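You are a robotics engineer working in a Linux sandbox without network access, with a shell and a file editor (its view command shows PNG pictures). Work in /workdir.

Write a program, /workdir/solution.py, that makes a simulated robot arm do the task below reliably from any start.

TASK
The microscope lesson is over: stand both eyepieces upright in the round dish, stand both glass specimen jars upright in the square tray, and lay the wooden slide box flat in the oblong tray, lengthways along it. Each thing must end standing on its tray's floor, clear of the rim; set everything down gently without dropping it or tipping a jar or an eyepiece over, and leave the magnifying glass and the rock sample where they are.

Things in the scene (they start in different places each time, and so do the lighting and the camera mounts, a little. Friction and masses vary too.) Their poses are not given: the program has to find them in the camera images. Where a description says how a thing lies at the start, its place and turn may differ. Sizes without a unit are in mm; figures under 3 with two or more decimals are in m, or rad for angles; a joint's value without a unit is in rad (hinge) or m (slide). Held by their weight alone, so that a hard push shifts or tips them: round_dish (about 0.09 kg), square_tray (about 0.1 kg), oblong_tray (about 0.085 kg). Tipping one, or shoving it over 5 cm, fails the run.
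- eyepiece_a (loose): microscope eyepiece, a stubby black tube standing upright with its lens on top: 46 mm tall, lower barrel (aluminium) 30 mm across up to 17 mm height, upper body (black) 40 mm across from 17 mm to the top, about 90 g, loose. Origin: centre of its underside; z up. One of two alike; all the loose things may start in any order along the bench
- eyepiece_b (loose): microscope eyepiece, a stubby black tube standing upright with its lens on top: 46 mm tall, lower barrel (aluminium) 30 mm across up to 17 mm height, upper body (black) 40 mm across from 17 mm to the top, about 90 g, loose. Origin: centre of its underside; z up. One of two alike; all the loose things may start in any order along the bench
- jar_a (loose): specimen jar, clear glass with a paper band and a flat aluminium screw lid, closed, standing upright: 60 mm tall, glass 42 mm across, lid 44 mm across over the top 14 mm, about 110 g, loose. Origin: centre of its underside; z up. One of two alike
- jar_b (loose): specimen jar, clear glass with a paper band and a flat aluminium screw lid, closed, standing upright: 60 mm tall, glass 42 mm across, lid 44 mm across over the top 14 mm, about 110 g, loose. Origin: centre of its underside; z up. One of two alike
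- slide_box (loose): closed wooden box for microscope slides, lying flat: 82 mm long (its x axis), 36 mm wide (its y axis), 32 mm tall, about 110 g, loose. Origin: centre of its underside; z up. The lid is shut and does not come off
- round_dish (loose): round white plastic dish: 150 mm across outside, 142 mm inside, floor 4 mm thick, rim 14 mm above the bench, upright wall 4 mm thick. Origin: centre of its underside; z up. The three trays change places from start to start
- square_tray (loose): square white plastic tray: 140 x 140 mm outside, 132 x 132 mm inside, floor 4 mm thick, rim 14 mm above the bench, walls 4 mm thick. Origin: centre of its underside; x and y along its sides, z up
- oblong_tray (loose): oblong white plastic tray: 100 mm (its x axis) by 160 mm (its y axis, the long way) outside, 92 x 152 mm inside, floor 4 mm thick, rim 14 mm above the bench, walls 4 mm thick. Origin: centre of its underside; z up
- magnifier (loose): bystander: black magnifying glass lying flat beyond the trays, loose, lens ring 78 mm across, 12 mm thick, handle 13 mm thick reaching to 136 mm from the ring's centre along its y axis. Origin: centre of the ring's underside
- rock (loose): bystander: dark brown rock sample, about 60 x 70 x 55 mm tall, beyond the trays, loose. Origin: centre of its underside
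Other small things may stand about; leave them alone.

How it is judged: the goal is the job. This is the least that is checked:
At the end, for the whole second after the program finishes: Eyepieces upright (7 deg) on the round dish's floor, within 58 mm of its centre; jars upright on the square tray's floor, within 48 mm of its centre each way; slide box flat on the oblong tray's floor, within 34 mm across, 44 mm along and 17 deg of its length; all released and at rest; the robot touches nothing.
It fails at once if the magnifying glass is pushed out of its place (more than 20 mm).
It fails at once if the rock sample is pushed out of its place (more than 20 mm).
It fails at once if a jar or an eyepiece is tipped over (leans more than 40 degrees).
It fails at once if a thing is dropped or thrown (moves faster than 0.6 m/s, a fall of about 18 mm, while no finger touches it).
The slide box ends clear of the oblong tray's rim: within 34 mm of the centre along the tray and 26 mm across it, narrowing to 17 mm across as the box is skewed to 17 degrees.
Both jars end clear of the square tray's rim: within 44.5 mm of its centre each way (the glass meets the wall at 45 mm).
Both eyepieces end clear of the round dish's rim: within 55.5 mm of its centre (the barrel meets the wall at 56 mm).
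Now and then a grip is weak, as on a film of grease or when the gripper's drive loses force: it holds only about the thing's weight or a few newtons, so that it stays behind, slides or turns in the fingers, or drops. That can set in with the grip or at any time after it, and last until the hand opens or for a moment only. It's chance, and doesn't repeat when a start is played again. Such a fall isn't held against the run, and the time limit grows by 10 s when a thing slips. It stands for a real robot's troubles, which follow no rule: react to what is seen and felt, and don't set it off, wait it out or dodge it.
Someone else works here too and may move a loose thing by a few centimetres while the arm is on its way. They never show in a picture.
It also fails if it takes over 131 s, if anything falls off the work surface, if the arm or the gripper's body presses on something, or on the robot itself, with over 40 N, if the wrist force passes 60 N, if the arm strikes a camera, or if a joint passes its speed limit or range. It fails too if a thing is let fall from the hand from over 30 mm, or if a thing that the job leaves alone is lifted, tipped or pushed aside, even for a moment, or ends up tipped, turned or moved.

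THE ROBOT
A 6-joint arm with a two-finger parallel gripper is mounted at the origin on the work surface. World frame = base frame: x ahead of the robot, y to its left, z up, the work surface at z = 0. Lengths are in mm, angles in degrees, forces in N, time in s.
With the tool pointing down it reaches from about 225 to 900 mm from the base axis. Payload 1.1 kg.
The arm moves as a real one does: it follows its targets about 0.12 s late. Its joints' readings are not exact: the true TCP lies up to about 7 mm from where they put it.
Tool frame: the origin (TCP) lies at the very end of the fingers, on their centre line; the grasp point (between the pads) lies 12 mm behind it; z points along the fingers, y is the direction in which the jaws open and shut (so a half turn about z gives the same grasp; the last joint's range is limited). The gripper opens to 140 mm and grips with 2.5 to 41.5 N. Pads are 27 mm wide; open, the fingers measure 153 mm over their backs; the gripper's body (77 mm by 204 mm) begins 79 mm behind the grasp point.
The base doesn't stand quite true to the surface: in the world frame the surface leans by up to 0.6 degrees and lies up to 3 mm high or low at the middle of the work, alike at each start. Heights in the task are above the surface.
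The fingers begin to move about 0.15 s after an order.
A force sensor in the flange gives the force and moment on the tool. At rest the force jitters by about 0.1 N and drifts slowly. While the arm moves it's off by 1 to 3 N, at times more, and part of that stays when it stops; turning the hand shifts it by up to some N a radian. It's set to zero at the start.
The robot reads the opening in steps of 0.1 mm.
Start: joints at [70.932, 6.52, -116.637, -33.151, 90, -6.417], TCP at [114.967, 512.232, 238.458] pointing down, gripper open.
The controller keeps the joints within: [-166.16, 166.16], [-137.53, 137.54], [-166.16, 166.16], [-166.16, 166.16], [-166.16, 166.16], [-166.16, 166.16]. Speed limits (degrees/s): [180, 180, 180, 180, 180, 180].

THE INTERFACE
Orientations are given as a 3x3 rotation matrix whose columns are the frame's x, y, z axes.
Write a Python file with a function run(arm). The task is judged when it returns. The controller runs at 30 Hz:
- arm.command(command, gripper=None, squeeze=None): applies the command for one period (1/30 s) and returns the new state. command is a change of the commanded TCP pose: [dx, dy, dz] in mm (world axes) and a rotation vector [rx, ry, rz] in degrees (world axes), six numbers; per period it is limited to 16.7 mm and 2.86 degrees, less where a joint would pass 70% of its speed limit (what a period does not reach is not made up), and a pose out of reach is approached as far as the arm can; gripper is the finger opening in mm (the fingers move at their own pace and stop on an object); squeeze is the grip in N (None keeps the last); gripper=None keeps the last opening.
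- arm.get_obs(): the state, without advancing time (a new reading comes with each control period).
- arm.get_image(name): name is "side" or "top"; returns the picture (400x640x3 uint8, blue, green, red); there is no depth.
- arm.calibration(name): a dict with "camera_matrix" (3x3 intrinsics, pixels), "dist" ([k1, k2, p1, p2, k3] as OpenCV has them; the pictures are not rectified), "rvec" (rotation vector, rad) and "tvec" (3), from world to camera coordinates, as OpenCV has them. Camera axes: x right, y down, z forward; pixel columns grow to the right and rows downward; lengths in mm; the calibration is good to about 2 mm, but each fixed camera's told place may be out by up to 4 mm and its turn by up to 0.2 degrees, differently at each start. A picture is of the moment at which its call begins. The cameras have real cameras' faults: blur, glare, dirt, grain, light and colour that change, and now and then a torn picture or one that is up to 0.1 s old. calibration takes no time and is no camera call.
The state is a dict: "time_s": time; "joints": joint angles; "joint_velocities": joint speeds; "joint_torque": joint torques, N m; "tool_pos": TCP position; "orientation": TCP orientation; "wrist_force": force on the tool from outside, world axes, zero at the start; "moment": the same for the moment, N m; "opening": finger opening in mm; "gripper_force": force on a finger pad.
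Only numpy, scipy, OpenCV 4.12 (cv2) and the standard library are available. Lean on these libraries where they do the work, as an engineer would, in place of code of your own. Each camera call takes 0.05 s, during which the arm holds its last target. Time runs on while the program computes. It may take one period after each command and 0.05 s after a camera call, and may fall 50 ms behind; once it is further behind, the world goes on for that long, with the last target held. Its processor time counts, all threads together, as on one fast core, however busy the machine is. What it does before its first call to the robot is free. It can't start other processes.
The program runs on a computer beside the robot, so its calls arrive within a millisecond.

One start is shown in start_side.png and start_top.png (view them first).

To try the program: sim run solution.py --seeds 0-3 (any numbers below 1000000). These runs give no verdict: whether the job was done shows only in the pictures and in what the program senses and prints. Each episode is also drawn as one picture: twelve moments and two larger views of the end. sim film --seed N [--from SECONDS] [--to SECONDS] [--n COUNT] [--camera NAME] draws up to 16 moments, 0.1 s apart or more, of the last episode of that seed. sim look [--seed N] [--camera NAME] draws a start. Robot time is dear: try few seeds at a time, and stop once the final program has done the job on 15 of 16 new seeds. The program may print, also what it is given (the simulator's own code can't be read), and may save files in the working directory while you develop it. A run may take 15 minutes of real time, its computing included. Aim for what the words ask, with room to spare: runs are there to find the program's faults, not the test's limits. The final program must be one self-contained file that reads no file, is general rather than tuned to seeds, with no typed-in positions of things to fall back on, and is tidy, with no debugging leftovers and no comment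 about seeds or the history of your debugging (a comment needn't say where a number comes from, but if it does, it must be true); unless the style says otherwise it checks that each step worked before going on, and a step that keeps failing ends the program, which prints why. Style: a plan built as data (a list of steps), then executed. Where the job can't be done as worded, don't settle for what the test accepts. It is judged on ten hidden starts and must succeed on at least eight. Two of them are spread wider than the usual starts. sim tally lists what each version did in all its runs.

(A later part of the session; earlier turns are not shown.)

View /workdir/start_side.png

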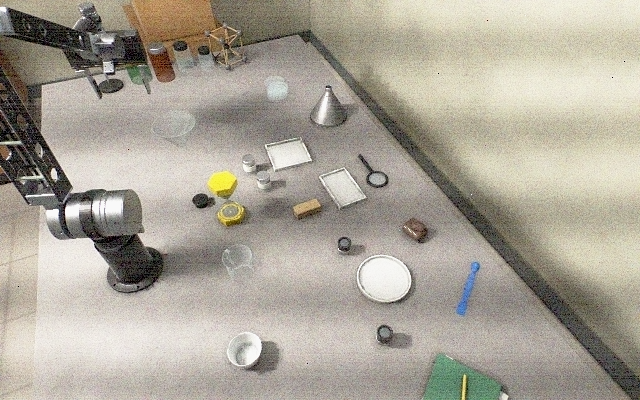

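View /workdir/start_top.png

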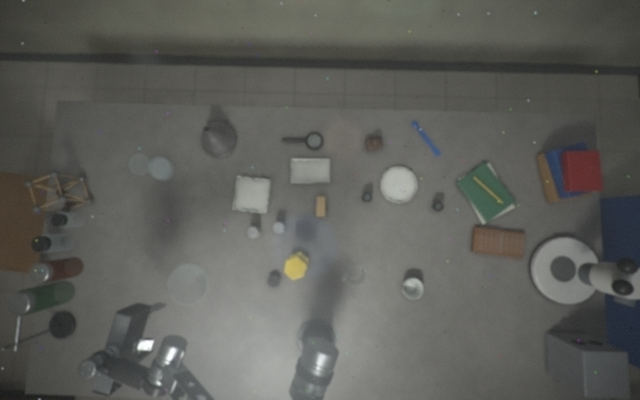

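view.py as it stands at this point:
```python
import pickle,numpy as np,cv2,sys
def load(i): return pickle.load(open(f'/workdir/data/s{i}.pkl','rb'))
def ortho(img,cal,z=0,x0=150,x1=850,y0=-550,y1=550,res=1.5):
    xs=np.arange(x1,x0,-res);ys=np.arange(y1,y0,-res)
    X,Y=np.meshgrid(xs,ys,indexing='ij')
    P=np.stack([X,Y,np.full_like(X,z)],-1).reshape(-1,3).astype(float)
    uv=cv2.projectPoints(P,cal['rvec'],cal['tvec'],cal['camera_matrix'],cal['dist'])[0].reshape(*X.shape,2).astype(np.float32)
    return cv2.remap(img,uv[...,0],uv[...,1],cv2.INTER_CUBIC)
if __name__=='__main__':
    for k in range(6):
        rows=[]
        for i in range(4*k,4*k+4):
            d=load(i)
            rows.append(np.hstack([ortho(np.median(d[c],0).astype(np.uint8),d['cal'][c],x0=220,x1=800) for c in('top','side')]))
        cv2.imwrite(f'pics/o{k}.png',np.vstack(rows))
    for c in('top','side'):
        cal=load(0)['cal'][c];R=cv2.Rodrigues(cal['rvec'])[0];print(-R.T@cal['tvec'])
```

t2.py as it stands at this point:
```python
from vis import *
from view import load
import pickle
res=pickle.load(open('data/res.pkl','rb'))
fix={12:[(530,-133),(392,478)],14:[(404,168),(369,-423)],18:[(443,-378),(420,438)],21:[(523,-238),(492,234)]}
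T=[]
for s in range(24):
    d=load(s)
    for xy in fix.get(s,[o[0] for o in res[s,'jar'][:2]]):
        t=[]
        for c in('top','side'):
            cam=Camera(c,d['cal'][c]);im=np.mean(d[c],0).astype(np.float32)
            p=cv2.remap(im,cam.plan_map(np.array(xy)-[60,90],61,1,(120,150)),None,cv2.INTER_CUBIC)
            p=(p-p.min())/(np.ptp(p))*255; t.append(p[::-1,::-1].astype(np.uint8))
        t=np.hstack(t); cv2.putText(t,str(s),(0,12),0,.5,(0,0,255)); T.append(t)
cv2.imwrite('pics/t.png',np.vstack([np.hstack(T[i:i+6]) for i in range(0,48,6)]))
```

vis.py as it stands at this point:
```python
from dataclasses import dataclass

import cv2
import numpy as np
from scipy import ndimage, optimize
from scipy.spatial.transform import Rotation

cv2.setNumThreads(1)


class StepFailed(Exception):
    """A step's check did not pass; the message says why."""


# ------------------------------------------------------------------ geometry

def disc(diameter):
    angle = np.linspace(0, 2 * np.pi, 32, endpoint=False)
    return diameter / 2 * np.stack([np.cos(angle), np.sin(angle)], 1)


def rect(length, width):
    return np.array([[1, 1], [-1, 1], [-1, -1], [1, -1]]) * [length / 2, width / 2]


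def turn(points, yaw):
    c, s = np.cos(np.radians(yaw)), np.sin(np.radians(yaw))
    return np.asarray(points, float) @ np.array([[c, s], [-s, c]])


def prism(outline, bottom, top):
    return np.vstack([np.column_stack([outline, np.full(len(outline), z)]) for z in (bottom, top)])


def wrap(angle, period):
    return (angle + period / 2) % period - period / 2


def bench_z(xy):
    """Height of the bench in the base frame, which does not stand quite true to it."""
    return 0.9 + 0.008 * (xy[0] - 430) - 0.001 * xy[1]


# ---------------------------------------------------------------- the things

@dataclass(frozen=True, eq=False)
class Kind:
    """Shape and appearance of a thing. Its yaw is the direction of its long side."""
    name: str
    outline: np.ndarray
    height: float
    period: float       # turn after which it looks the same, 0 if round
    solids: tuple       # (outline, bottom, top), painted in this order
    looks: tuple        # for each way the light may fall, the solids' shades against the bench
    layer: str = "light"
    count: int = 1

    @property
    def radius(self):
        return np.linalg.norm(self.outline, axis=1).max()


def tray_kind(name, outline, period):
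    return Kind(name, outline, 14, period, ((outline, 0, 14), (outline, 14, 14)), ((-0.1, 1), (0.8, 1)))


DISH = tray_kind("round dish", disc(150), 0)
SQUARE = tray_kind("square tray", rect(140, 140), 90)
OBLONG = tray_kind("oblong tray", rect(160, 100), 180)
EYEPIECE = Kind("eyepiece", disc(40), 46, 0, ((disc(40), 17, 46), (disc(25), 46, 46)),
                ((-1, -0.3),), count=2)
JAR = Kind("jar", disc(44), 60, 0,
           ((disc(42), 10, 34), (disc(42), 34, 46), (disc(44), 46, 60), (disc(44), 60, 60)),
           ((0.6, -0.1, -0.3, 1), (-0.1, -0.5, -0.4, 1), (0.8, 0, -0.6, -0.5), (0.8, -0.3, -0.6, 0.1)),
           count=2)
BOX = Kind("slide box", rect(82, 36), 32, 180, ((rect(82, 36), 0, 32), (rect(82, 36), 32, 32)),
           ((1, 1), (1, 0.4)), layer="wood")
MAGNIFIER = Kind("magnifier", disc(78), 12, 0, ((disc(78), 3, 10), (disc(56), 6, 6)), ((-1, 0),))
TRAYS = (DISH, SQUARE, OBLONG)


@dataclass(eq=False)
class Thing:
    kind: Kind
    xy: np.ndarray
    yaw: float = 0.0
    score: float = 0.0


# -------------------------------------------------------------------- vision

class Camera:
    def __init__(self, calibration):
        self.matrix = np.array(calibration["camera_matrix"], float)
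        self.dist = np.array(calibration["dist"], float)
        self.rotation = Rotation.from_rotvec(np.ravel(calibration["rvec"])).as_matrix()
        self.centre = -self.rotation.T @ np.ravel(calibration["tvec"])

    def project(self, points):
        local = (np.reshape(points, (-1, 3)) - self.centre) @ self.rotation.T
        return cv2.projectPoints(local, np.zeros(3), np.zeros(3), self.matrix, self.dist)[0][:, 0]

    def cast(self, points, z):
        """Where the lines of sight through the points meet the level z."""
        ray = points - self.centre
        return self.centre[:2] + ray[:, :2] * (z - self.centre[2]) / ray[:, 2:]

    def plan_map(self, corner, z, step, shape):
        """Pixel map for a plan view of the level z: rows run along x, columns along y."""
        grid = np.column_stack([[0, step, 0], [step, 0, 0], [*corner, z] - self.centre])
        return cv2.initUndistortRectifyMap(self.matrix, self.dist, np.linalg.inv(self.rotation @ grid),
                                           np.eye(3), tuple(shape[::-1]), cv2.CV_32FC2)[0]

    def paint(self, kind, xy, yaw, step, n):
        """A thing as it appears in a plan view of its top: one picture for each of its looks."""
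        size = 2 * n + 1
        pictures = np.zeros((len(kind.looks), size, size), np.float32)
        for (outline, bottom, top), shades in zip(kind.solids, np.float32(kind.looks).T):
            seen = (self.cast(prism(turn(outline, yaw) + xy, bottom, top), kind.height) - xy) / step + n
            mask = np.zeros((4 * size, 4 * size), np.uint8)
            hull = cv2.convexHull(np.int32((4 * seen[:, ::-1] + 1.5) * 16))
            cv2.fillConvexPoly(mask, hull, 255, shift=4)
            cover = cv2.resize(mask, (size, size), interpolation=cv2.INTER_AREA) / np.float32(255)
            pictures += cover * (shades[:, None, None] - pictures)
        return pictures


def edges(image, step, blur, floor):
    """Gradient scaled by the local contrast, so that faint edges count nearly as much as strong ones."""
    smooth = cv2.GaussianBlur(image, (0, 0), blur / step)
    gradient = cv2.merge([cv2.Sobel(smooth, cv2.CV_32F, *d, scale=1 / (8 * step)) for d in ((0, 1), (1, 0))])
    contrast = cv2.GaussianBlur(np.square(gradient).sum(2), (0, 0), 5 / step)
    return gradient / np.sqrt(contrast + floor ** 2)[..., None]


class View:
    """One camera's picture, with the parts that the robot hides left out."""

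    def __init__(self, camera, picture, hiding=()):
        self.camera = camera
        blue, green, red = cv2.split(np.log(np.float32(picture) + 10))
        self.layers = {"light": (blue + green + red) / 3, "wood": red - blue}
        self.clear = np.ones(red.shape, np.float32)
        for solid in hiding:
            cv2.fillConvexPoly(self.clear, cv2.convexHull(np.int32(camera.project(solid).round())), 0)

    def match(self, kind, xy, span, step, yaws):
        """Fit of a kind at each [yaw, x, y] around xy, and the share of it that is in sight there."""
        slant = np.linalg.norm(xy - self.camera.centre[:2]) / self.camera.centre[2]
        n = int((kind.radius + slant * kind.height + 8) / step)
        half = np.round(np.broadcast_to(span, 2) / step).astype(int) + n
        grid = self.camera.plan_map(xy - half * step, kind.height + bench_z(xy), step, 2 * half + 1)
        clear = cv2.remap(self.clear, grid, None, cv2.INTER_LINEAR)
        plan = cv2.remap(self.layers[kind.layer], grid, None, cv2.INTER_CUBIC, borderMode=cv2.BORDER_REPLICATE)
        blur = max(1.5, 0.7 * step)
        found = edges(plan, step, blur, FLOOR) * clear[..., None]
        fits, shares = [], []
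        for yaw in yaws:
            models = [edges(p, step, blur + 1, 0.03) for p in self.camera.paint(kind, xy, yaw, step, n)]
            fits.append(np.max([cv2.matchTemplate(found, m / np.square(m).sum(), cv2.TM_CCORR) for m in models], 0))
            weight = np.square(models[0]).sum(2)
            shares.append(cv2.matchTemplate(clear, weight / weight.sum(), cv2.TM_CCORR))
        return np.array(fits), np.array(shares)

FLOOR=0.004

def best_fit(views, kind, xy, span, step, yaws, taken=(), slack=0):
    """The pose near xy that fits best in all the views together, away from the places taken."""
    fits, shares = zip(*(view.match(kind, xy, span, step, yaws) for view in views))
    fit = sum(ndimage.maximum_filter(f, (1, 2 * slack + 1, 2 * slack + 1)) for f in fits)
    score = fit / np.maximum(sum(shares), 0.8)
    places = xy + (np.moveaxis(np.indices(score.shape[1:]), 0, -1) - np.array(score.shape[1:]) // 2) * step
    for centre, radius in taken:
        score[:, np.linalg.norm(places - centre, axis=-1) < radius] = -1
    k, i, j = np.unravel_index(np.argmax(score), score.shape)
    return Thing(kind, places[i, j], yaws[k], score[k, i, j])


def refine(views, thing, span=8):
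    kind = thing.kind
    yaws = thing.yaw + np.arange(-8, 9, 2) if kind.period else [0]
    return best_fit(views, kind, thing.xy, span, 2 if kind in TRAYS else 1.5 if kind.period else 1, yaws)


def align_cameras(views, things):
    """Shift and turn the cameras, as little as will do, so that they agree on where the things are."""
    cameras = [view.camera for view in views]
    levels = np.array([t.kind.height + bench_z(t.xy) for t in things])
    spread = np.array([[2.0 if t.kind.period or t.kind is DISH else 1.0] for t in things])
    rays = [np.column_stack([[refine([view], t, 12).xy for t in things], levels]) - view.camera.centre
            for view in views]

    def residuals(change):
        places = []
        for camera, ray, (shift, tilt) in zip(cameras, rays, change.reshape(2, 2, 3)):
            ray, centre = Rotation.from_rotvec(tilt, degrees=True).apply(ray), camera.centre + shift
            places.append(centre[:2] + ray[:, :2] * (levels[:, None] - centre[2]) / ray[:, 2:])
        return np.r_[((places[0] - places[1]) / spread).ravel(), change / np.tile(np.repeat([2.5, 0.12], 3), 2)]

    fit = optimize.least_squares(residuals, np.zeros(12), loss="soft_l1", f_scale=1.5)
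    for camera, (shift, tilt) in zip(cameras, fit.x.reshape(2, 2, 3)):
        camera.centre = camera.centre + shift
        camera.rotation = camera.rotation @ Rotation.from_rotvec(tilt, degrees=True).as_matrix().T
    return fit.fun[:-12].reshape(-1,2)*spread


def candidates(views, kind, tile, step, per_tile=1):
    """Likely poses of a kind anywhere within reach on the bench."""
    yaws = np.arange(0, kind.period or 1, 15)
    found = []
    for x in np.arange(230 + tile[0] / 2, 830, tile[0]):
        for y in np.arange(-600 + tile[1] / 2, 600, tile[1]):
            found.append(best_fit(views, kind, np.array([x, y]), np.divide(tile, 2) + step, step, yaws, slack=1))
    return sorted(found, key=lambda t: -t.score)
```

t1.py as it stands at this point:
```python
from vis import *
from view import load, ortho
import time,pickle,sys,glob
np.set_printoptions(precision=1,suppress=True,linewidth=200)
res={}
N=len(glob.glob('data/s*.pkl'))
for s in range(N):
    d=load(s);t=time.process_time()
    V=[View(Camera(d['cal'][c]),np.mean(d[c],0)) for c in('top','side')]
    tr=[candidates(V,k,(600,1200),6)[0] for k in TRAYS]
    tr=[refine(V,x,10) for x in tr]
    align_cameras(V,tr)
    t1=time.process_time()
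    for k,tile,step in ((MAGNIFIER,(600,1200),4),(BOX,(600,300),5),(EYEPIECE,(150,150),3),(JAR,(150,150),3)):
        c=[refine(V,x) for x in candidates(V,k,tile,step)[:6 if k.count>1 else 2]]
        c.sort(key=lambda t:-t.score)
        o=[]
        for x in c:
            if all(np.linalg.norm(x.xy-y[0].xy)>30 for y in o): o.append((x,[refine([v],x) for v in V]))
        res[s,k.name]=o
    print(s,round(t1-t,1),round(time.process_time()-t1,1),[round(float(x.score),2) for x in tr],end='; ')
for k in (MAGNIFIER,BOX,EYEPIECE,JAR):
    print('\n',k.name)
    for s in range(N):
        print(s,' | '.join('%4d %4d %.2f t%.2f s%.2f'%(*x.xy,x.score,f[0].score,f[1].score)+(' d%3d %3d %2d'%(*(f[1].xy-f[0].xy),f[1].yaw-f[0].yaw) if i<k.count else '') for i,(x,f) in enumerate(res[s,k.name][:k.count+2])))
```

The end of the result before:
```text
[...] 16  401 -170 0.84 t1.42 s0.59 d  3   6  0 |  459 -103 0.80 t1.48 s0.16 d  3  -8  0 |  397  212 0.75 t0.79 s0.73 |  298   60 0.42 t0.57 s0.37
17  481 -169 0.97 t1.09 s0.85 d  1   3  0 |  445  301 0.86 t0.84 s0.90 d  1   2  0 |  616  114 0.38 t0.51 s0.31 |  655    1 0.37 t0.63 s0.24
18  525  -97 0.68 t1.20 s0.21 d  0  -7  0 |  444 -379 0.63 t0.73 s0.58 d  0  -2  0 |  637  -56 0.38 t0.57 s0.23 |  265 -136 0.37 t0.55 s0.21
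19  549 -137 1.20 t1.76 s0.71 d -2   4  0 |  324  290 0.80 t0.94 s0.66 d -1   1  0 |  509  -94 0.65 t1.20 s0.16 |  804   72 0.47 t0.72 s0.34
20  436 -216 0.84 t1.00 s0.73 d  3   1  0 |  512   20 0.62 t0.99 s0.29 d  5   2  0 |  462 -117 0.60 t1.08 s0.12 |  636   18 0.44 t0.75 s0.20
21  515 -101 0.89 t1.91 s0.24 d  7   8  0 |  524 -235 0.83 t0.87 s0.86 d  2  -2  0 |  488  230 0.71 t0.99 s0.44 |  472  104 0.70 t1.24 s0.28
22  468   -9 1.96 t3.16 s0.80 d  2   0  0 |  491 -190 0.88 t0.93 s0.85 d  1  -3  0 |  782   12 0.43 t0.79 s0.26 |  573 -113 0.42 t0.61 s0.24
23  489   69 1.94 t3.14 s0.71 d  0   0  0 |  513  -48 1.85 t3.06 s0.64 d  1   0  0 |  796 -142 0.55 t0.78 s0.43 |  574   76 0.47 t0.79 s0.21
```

```bash
cd /workdir; cat > t2.py <<'E'
from vis import *
from view import load
import pickle
res=pickle.load(open('data/res.pkl','rb'))
T=[]
for s in range(24):
    d=load(s)
    xy=res[s,'slide box'][0][0]
    t=[]
    for c in('top','side'):
        cam=Camera(d['cal'][c]);im=np.mean(d[c],0).astype(np.float32)
        p=cv2.remap(im,cam.plan_map(np.array(xy)-[65,85],33,1,(130,150)),None,cv2.INTER_CUBIC)[::-1,::-1]
        l=np.log(p+10); q=l[...,2]-l[...,0]
        n=lambda p:((p-p.min())/(np.ptp(p))*255).astype(np.uint8)
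        t+=[n(p),cv2.cvtColor(n(q),cv2.COLOR_GRAY2BGR)]
    t=np.hstack(t); cv2.putText(t,str(s),(0,12),0,.5,(0,0,255)); T.append(t)
cv2.imwrite('pics/t.png',np.vstack([np.hstack(T[i:i+3]) for i in range(0,24,3)]))
E
python3 t2.py
```

View /workdir/pics/t.png

```text
/workdir/t2.py:13: RuntimeWarning: invalid value encountered in log
  l=np.log(p+10); q=l[...,2]-l[...,0]
/workdir/t2.py:14: RuntimeWarning: invalid value encountered in cast
  n=lambda p:((p-p.min())/(np.ptp(p))*255).astype(np.uint8)
```

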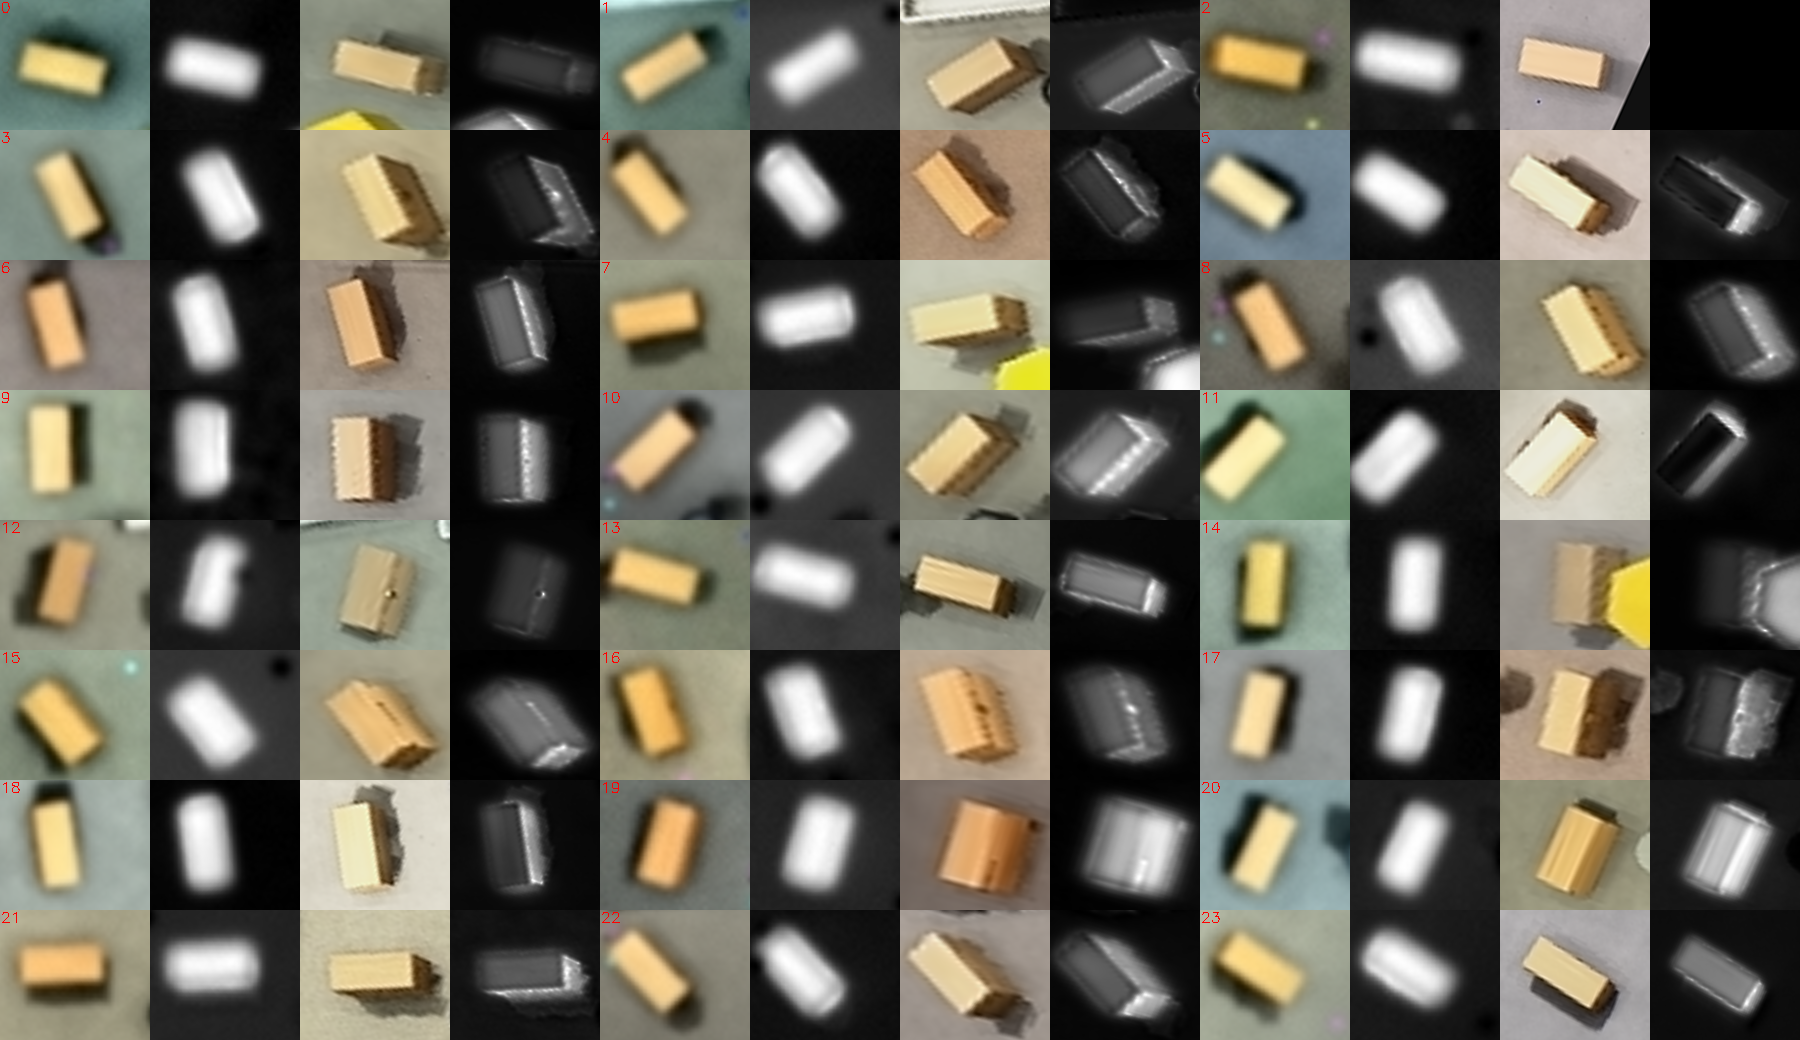

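```bash
cd /workdir; python3 - <<'E'
s=open('vis.py').read()
s=s.replace('''    looks: tuple        # for each way the light may fall, the solids' shades against the bench
    layer: str = "light"
''','''    looks: dict         # by picture layer: the solids' shades against the bench, as the light may fall
''')
s=s.replace('((-0.1, 1), (0.8, 1)))','{"light": ((-0.1, 1), (0.8, 1))})')
s=s.replace('''((disc(40), 17, 46), (disc(25), 46, 46)),
                ((-1, -0.3),), count=2)''','''((disc(30), 0, 17), (disc(40), 17, 46), (disc(25), 46, 46)),
                {"light": ((-0.5, -1, -0.3), (0, -1, -0.3))}, count=2)''')
s=s.replace('''           ((0.6, -0.1, -0.3, 1), (-0.1, -0.5, -0.4, 1), (0.8, 0, -0.6, -0.5), (0.8, -0.3, -0.6, 0.1)),''','''           {"light": ((0.6, -0.1, -0.3, 1), (-0.1, -0.5, -0.4, 1), (0.8, 0, -0.6, -0.5), (0.8, -0.3, -0.6, 0.1))},''')
s=s.replace('((1, 1), (1, 0.4)), layer="wood")','{"wood": ((1, 1), (0.5, 1), (1, 0.4)), "light": ((-0.5, 1), (0.7, 1), (-1, 0.1))})')
s=s.replace('((-1, 0),))','{"light": ((-1, 0),)})')
s=s.replace('''    def paint(self, kind, xy, yaw, step, n):
        """A thing as it appears in a plan view of its top: one picture for each of its looks."""
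        size = 2 * n + 1
        pictures = np.zeros((len(kind.looks), size, size), np.float32)
        for (outline, bottom, top), shades in zip(kind.solids, np.float32(kind.looks).T):''','''    def paint(self, kind, looks, xy, yaw, step, n):
        """A thing as it appears in a plan view of its top: one picture for each look."""
        size = 2 * n + 1
        pictures = np.zeros((len(looks), size, size), np.float32)
        for (outline, bottom, top), shades in zip(kind.solids, np.float32(looks).T):''')
s=s.replace('''        blue, green, red = cv2.split(np.log(np.float32(picture) + 10))
        self.layers = {"light": (blue + green + red) / 3, "wood": red - blue}
''','''        blue, green, red = (c / np.median(c[::4, ::4]) for c in cv2.split(np.float32(picture) + 10))
        self.layers = {"light": np.log(blue + green + red), "wood": red - blue}
''')
a=s.index('        plan = cv2.remap(self.layers');b=s.index('FLOOR=')
s=s[:a]+'''        blur = max(1.5, 0.7 * step)
        fits = np.zeros((len(yaws), *(2 * (half - n) + 1)), np.float32)
        shares = np.zeros_like(fits)
        for layer, looks in kind.looks.items():
            plan = cv2.remap(self.layers[layer], grid, None, cv2.INTER_CUBIC, borderMode=cv2.BORDER_REPLICATE)
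            found = edges(plan, step, blur, FLOOR) * clear[..., None]
            for fit, share, yaw in zip(fits, shares, yaws):
                models = [edges(p, step, blur + 1, 0.03) for p in self.camera.paint(kind, looks, xy, yaw, step, n)]
                sizes = np.array([np.linalg.norm(model) for model in models])
                scales = 1 / (np.maximum(sizes, 0.5 * sizes[0]) * sizes[0])
                fit += np.max([k * cv2.matchTemplate(found, m, cv2.TM_CCORR) for k, m in zip(scales, models)], 0)
                share += cv2.matchTemplate(clear, np.square(models[0] / sizes[0]).sum(2), cv2.TM_CCORR)
        return fits / len(kind.looks), shares / len(kind.looks)

'''+s[b:]
a=s.index('def best_fit');b=s.index('def refine')
s=s[:a]+'''def best_fits(views, kind, xy, span, step, yaws, count=1):
    """The poses around xy that fit best in all the views together, best first."""
    fits, shares = zip(*(view.match(kind, xy, span, step, yaws) for view in views))
    if step > 2:
        fits = [ndimage.maximum_filter(fit, (1, 2, 2)) for fit in fits]
    score = sum(fits) / np.maximum(sum(shares), 0.8)
    places = xy + (np.moveaxis(np.indices(score.shape[1:]), 0, -1) - np.array(score.shape[1:]) // 2) * step
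    found = []
    for _ in range(count):
        k, i, j = np.unravel_index(np.argmax(score), score.shape)
        found.append(Thing(kind, places[i, j], yaws[k], score[k, i, j]))
        score[:, np.linalg.norm(places - places[i, j], axis=-1) < 30] = -1
    return found


'''+s[b:]
s=s.replace("return best_fit(views, kind, thing.xy, span, 2 if kind in TRAYS else 1.5 if kind.period else 1, yaws)","return best_fits(views, kind, thing.xy, span, 2 if kind in TRAYS else 1.5 if kind.period else 1, yaws)[0]")
s=s.replace("found.append(best_fit(views, kind, np.array([x, y]), np.divide(tile, 2) + step, step, yaws, slack=1))","found += best_fits(views, kind, np.array([x, y]), np.divide(tile, 2) + step, step, yaws, kind.count)")
open('vis.py','w').write(s)
E
sed -i 's/\[:6 if k.count>1 else 2\]/[:7 if k.count>1 else 2]/; s/for k in (MAGNIFIER,BOX,EYEPIECE,JAR):/for k in (BOX,EYEPIECE,JAR):/' t1.py; python3 t1.py
```

```text
0 0.8 3.3 [0.64, 0.69, 0.73]; 1 0.6 2.9 [0.69, 0.7, 0.69]; 2 0.7 2.9 [0.84, 0.82, 0.82]; 3 0.6 2.8 [0.75, 0.56, 0.76]; 4 0.7 2.8 [0.87, 0.86, 0.89]; 5 0.6 2.9 [0.83, 0.84, 0.86]; 6 0.7 2.7 [0.76, 0.81, 0.81]; 7 0.6 2.6 [0.79, 0.78, 0.7]; 8 0.6 2.6 [0.78, 0.81, 0.83]; 9 0.6 2.8 [0.64, 0.63, 0.65]; 10 0.7 2.6 [0.85, 0.82, 0.81]; 11 0.6 2.9 [0.74, 0.74, 0.65]; 12 0.6 2.5 [0.77, 0.77, 0.75]; 13 0.6 2.9 [0.76, 0.81, 0.71]; 14 0.6 2.8 [0.68, 0.72, 0.47]; 15 0.7 2.8 [0.81, 0.78, 0.82]; 16 0.6 3.0 [0.9, 0.88, 0.84]; 17 0.8 3.2 [0.65, 0.71, 0.67]; 18 0.6 2.7 [0.83, 0.79, 0.84]; 19 0.6 2.9 [0.88, 0.81, 0.91]; 20 0.9 3.1 [0.9, 0.88, 0.86]; 21 0.7 2.9 [0.61, 0.66, 0.61]; 22 0.7 3.0 [0.82, 0.79, 0.83]; 23 0.7 2.9 [0.73, 0.68, 0.68]; 
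 slide box
0  398  192 0.94 t0.99 s0.90 d  1   1  0 |  806 -137 0.48 t0.50 s0.50
1  500   68 0.91 t0.94 s0.89 d  1  -1  0 |  788 -177 0.46 t0.48 s0.46
2  392 -484 0.93 t0.94 s0.93 d  0  -1  2 |  290   61 0.43 t0.42 s0.50
3  497  421 0.96 t1.03 s0.91 d  3   1  2 |  290   60 0.44 t0.44 s0.50
4  497  -98 0.87 t0.96 s0.79 d  0  -3  0 |  295   65 0.43 t0.50 s0.54
5  503 -203 0.82 t1.01 s0.66 d  1  -1 -2 |  295   82 0.40 t0.57 s0.35
6  471 -271 0.93 t0.99 s0.88 d  0  -3  0 |  303   62 0.44 t0.35 s0.56
7  383  309 0.91 t0.98 s0.85 d  0   3 -2
8  443  289 0.91 t0.98 s0.84 d -1   0  2
9  441   26 0.91 t0.95 s0.88 d  1  -1  0 |  768 -173 0.49 t0.50 s0.49
10  463  311 0.94 t0.98 s0.91 d  0   3  0
11  325 -339 0.76 t0.92 s0.63 d  0  -3  0 |  284   62 0.39 t0.42 s0.47
12  545   14 0.86 t0.91 s0.84 d -3  -1  2
13  553 -246 0.95 t0.96 s0.94 d  0  -1  0 |  282   90 0.42 t0.58 s0.40
14  325  302 0.78 t0.98 s0.58 d -1   1  0
15  368  451 0.89 t0.95 s0.83 d  1   1 -2 |  300   95 0.39 t0.51 s0.41
16  561  411 0.94 t0.99 s0.89 d  0   1 -2 |  284   89 0.38 t0.56 s0.31
17  433  180 0.86 t0.97 s0.75 d  0   3  2 |  806 -138 0.45 t0.46 s0.45
18  386 -251 0.88 t0.99 s0.81 d  0  -3  0 |  307   92 0.35 t0.50 s0.30
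19  510  441 0.86 t0.95 s0.79 d -1   0 -2 |  306   90 0.37 t0.48 s0.40
20  446 -110 0.90 t0.97 s0.86 d  1  -3 -2 |  284   81 0.42 t0.59 s0.39
21  516  -85 0.88 t0.92 s0.84 d  1  -1  0 |  289   62 0.45 t0.45 s0.52
22  435  335 0.95 t0.99 s0.93 d  0   1  0 |  287   60 0.46 t0.45 s0.54
23  450 -468 0.87 t0.98 s0.89 d  3  -4  0 |  293   59 0.44 t0.46 s0.55

 eyepiece
0  528 -250 0.86 t0.98 s0.77 d -1  -2  0 |  453 -253 0.84 t0.98 s0.72 d  0  -2  0 |  225  164 0.43 t0.65 s0.60 |  496  405 0.37 t0.37 s0.43
1  404  191 0.73 t0.79 s0.69 d  0  -1  0 |  480  -36 0.72 t0.80 s0.67 d -1  -1  0 |  796 -220 0.42 t0.50 s0.44 |  228  164 0.41 t0.55 s0.40
2  353  287 0.81 t0.87 s0.77 d -1  -1  0 |  571  388 0.79 t0.85 s0.77 d -2  -2  0 |  413 -282 0.48 t0.59 s0.42 |  443 -143 0.48 t0.54 s0.56
3  501 -479 0.81 t0.87 s0.79 d  2   3  0 |  459 -249 0.75 t0.83 s0.70 d  2   1  0 |  224  168 0.48 t0.72 s0.57 |  754 -149 0.40 t0.42 s0.41
4  398  344 0.79 t0.90 s0.71 d -2  -1  0 |  407  179 0.75 t0.87 s0.66 d -1  -2  0 |  223  172 0.47 t0.70 s0.44 |  516 -234 0.41 t0.52 s0.30
5  452  356 0.77 t0.81 s0.75 d  1   1  0 |  444  -44 0.74 t0.82 s0.66 d  0   0  0 |  316   46 0.43 t0.53 s0.36 |  763 -202 0.42 t0.39 s0.51
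6  456   72 0.79 t0.98 s0.65 d  1  -2  0 |  495  354 0.73 t0.80 s0.68 d  1  -1  0 |  268 -394 0.42 t0.43 s0.46 |  226  172 0.39 t0.58 s0.41
7  405 -187 0.81 t0.89 s0.78 d  2  -1  0 |  363 -457 0.80 t0.85 s0.79 d  1  -2  0 |  768 -207 0.42 t0.41 s0.49 |  432  -91 0.36 t0.55 s0.29
8  459  -14 0.80 t0.90 s0.78 d -1  -4  0 |  362 -381 0.77 t0.87 s0.71 d  2  -2  0 |  734  412 0.44 t0.38 s0.52 |  830  380 0.42 t0.37 s0.50
9  385 -314 0.84 t0.92 s0.77 d  1  -1  0 |  471  326 0.73 t0.78 s0.70 d -1  -2  0 |  319   47 0.39 t0.47 s0.43 |  233  165 0.38 t0.56 s0.30
10  386  261 0.80 t0.89 s0.72 d  0  -1  0 |  524 -114 0.76 t0.85 s0.69 d  1  -1  0 |  226  164 0.53 t0.63 s0.61 |  315   48 0.34 t0.51 s0.43
11  396 -243 0.76 t0.88 s0.69 d  0  -2  0 |  400  260 0.59 t0.61 s0.60 d -1  -3  0 |  829  384 0.37 t0.30 s0.50 |  458  -85 0.36 t0.46 s0.38
12  492 -232 0.75 t0.87 s0.68 d  0  -2  0 |  475  189 0.67 t0.74 s0.72 d -3  -4  0 |  223  176 0.50 t0.77 s0.35 |  697 -239 0.47 t0.56 s0.47
13  437 -100 0.79 t0.90 s0.69 d  0  -1  0 |  371  350 0.78 t0.83 s0.74 d  0  -1  0 |  223  164 0.47 t0.47 s0.52 |  354  201 0.45 t0.48 s0.42
14  541 -115 0.75 t0.83 s0.74 d  2  -3  0 |  514 -236 0.75 t0.80 s0.72 d -1  -2  0 |  221  173 0.53 t0.73 s0.44 |  784 -202 0.44 t0.58 s0.49
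15  529 -367 0.82 t0.90 s0.76 d  0  -1  0 |  429  -33 0.76 t0.83 s0.70 d  0  -2  0 |  223  175 0.52 t0.75 s0.45 |  809 -132 0.44 t0.62 s0.28
16  483 -451 0.86 t0.92 s0.87 d  2  -2  0 |  460   29 0.76 t0.84 s0.76 d  0  -4  0 |  223  170 0.45 t0.67 s0.31 |  801 -196 0.42 t0.66 s0.37
17  450 -486 0.86 t0.94 s0.79 d  0  -2  0 |  528  -40 0.79 t0.88 s0.74 d -1  -2  0 |  224  163 0.45 t0.64 s0.55 |  314   48 0.41 t0.50 s0.43
18  383  231 0.77 t0.84 s0.71 d -1  -1  0 |  424   47 0.75 t0.99 s0.62 d  1  -4  0 |  225  175 0.41 t0.55 s0.40 |  413  226 0.39 t0.51 s0.37
19  452 -458 0.79 t0.73 s0.86 d -1   0  0 |  472  -79 0.73 t0.78 s0.72 d -2  -2  0 |  226  172 0.44 t0.69 s0.45 |  830  387 0.43 t0.43 s0.50
20  396 -347 0.78 t0.83 s0.77 d  3  -1  0 |  540   75 0.74 t0.84 s0.77 d  0  -4  0 |  224  170 0.45 t0.72 s0.28 |  733  409 0.42 t0.40 s0.46
21  467 -194 0.82 t0.91 s0.77 d  1  -2  0 |  471  152 0.77 t0.90 s0.70 d  1  -3  0 |  224  174 0.46 t0.66 s0.52 |  814 -304 0.41 t0.35 s0.49
22  410  179 0.78 t0.86 s0.72 d  1  -1  0 |  416 -348 0.74 t0.80 s0.75 d  2  -2  0 |  829  413 0.40 t0.40 s0.47 |  755 -245 0.39 t0.43 s0.46
23  352  416 0.74 t0.84 s0.69 d  0  -4  0 |  510 -239 0.73 t0.84 s0.73 d  2  -4  0 |  221  172 0.53 t0.79 s0.40 |  767 -130 0.43 t0.58 s0.36

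 jar
0  425   28 0.76 t1.05 s0.49 d  1   2  0 |  484  437 0.60 t0.80 s0.47 d  2   5  0 |  749   22 0.47 t0.67 s0.29 |  527 -246 0.47 t0.71 s0.26
1  354 -313 0.85 t1.00 s0.72 d  2   1  0 |  460  431 0.78 t0.83 s0.78 d  1   3  0 |  479  -38 0.52 t0.76 s0.29 |  286    2 0.44 t0.52 s0.37
2  454 -102 0.85 t0.95 s0.76 d -1   0  0 |  427 -232 0.84 t0.96 s0.73 d  1   1  0 |  441 -144 0.49 t0.73 s0.29 |  413 -272 0.45 t0.64 s0.30
3  498 -125 0.84 t0.99 s0.71 d  2   2  0 |  411  191 0.80 t0.94 s0.69 d  1   2  0 |  457 -247 0.47 t0.68 s0.27 |  373  147 0.45 t0.66 s0.31
4  405 -285 0.79 t0.94 s0.71 d  3  -2  0 |  472 -238 0.78 t0.97 s0.65 d  2  -2  0 |  232 -349 0.46 t0.75 s0.23 |  408  177 0.45 t0.65 s0.26
5  482  234 0.81 t0.96 s0.66 d  0   1  0 |  520 -420 0.76 t0.96 s0.61 d  2  -1  0 |  444  -46 0.53 t0.79 s0.28 |  793   80 0.41 t0.66 s0.25
6  438 -104 0.74 t1.02 s0.49 d  2   1  0 |  468  208 0.62 t0.90 s0.44 d  4   2  0 |  457   70 0.56 t0.88 s0.25 |  483 -108 0.51 t0.87 s0.21
7  477  -77 0.83 t1.03 s0.65 d  1   0  0 |  472   72 0.81 t1.04 s0.60 d  2   2  0 |  404 -184 0.51 t0.78 s0.27 |  430  -90 0.51 t0.83 s0.24
8  411  152 0.89 t0.99 s0.79 d  1   1  0 |  544 -153 0.84 t0.99 s0.70 d  1   1  0 |  481    8 0.48 t0.81 s0.24 |  794  106 0.46 t0.65 s0.30
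9  449 -240 0.81 t0.98 s0.66 d  1   0  0 |  341  285 0.59 t0.63 s0.77 d  2  -6  0 |  745    6 0.49 t0.70 s0.30 |  225  146 0.46 t0.37 s0.77
10  452  -54 0.88 t1.04 s0.74 d  1   0  0 |  510 -351 0.81 t0.94 s0.74 d  3  -1  0 |  524 -113 0.46 t0.75 s0.25 |  765   61 0.44 t0.68 s0.27
11  417 -102 0.76 t0.87 s0.67 d  2  -1  0 |  392  185 0.62 t0.72 s0.51 d  0   2  0 |  781 -221 0.44 t0.62 s0.39 |  759   42 0.42 t0.65 s0.28
12  531 -132 0.87 t1.03 s0.74 d  0   2  0 |  389  479 0.69 t0.95 s0.54 d -3   2  0 |  518  -83 0.53 t0.77 s0.35 |  779   69 0.47 t0.66 s0.32
13  551 -151 0.88 t1.02 s0.75 d  0   0  0 |  357  239 0.76 t0.92 s0.63 d  0   2  0 |  437 -101 0.55 t0.84 s0.31 |  755   23 0.45 t0.71 s0.25
14  402  173 0.69 t0.79 s0.63 d -1   3  0 |  538 -113 0.53 t0.82 s0.27 d  2  -4  0 |  367 -422 0.48 t0.40 s0.73 |  801   91 0.46 t0.68 s0.36
15  484  -95 0.86 t1.04 s0.69 d  0   1  0 |  390  204 0.83 t1.00 s0.71 d  0   3  0 |  429  -32 0.48 t0.74 s0.26 |  817 -162 0.42 t0.52 s0.34
16  403 -167 0.77 t1.03 s0.55 d  1   2  0 |  397  212 0.74 t0.79 s0.72 d  1   2  0 |  460   29 0.53 t0.86 s0.26 |  405 -126 0.50 t0.81 s0.25
17  481 -168 0.88 t1.02 s0.74 d  1   0  0 |  445  301 0.78 t0.79 s0.79 d  1   2  0 |  527  -41 0.56 t0.85 s0.27 |  771   51 0.44 t0.66 s0.25
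18  444 -379 0.58 t0.68 s0.52 d  0  -2  0 |  424   47 0.51 t0.86 s0.19 d  2   4  0 |  786   37 0.46 t0.65 s0.29 |  385  227 0.42 t0.62 s0.29
19  548 -135 0.88 t1.06 s0.71 d  0   1  0 |  324  290 0.78 t0.94 s0.64 d -1   1  0 |  804   72 0.45 t0.67 s0.33 |  234 -344 0.45 t0.77 s0.18
20  436 -217 0.80 t0.96 s0.68 d  3   1  0 |  457  311 0.72 t0.92 s0.51 d  0   1  0 |  539   74 0.51 t0.79 s0.30 |  809 -164 0.49 t0.73 s0.34
21  524 -235 0.77 t0.83 s0.75 d  2  -2  0 |  488  230 0.69 t0.96 s0.43 d  1   3  0 |  470  150 0.50 t0.79 s0.23 |  447  210 0.47 t0.77 s0.29
22  468   -9 0.84 t1.01 s0.70 d  2   0  0 |  491 -189 0.83 t0.93 s0.75 d  1  -1  0 |  409  175 0.49 t0.72 s0.28 |  423  -36 0.44 t0.74 s0.24
23  489   69 0.86 t1.03 s0.68 d  1   0  0 |  513  -48 0.83 t1.03 s0.64 d  0  -1  0 |  796 -140 0.48 t0.72 s0.37 |  471  -30 0.47 t0.90 s0.26
```

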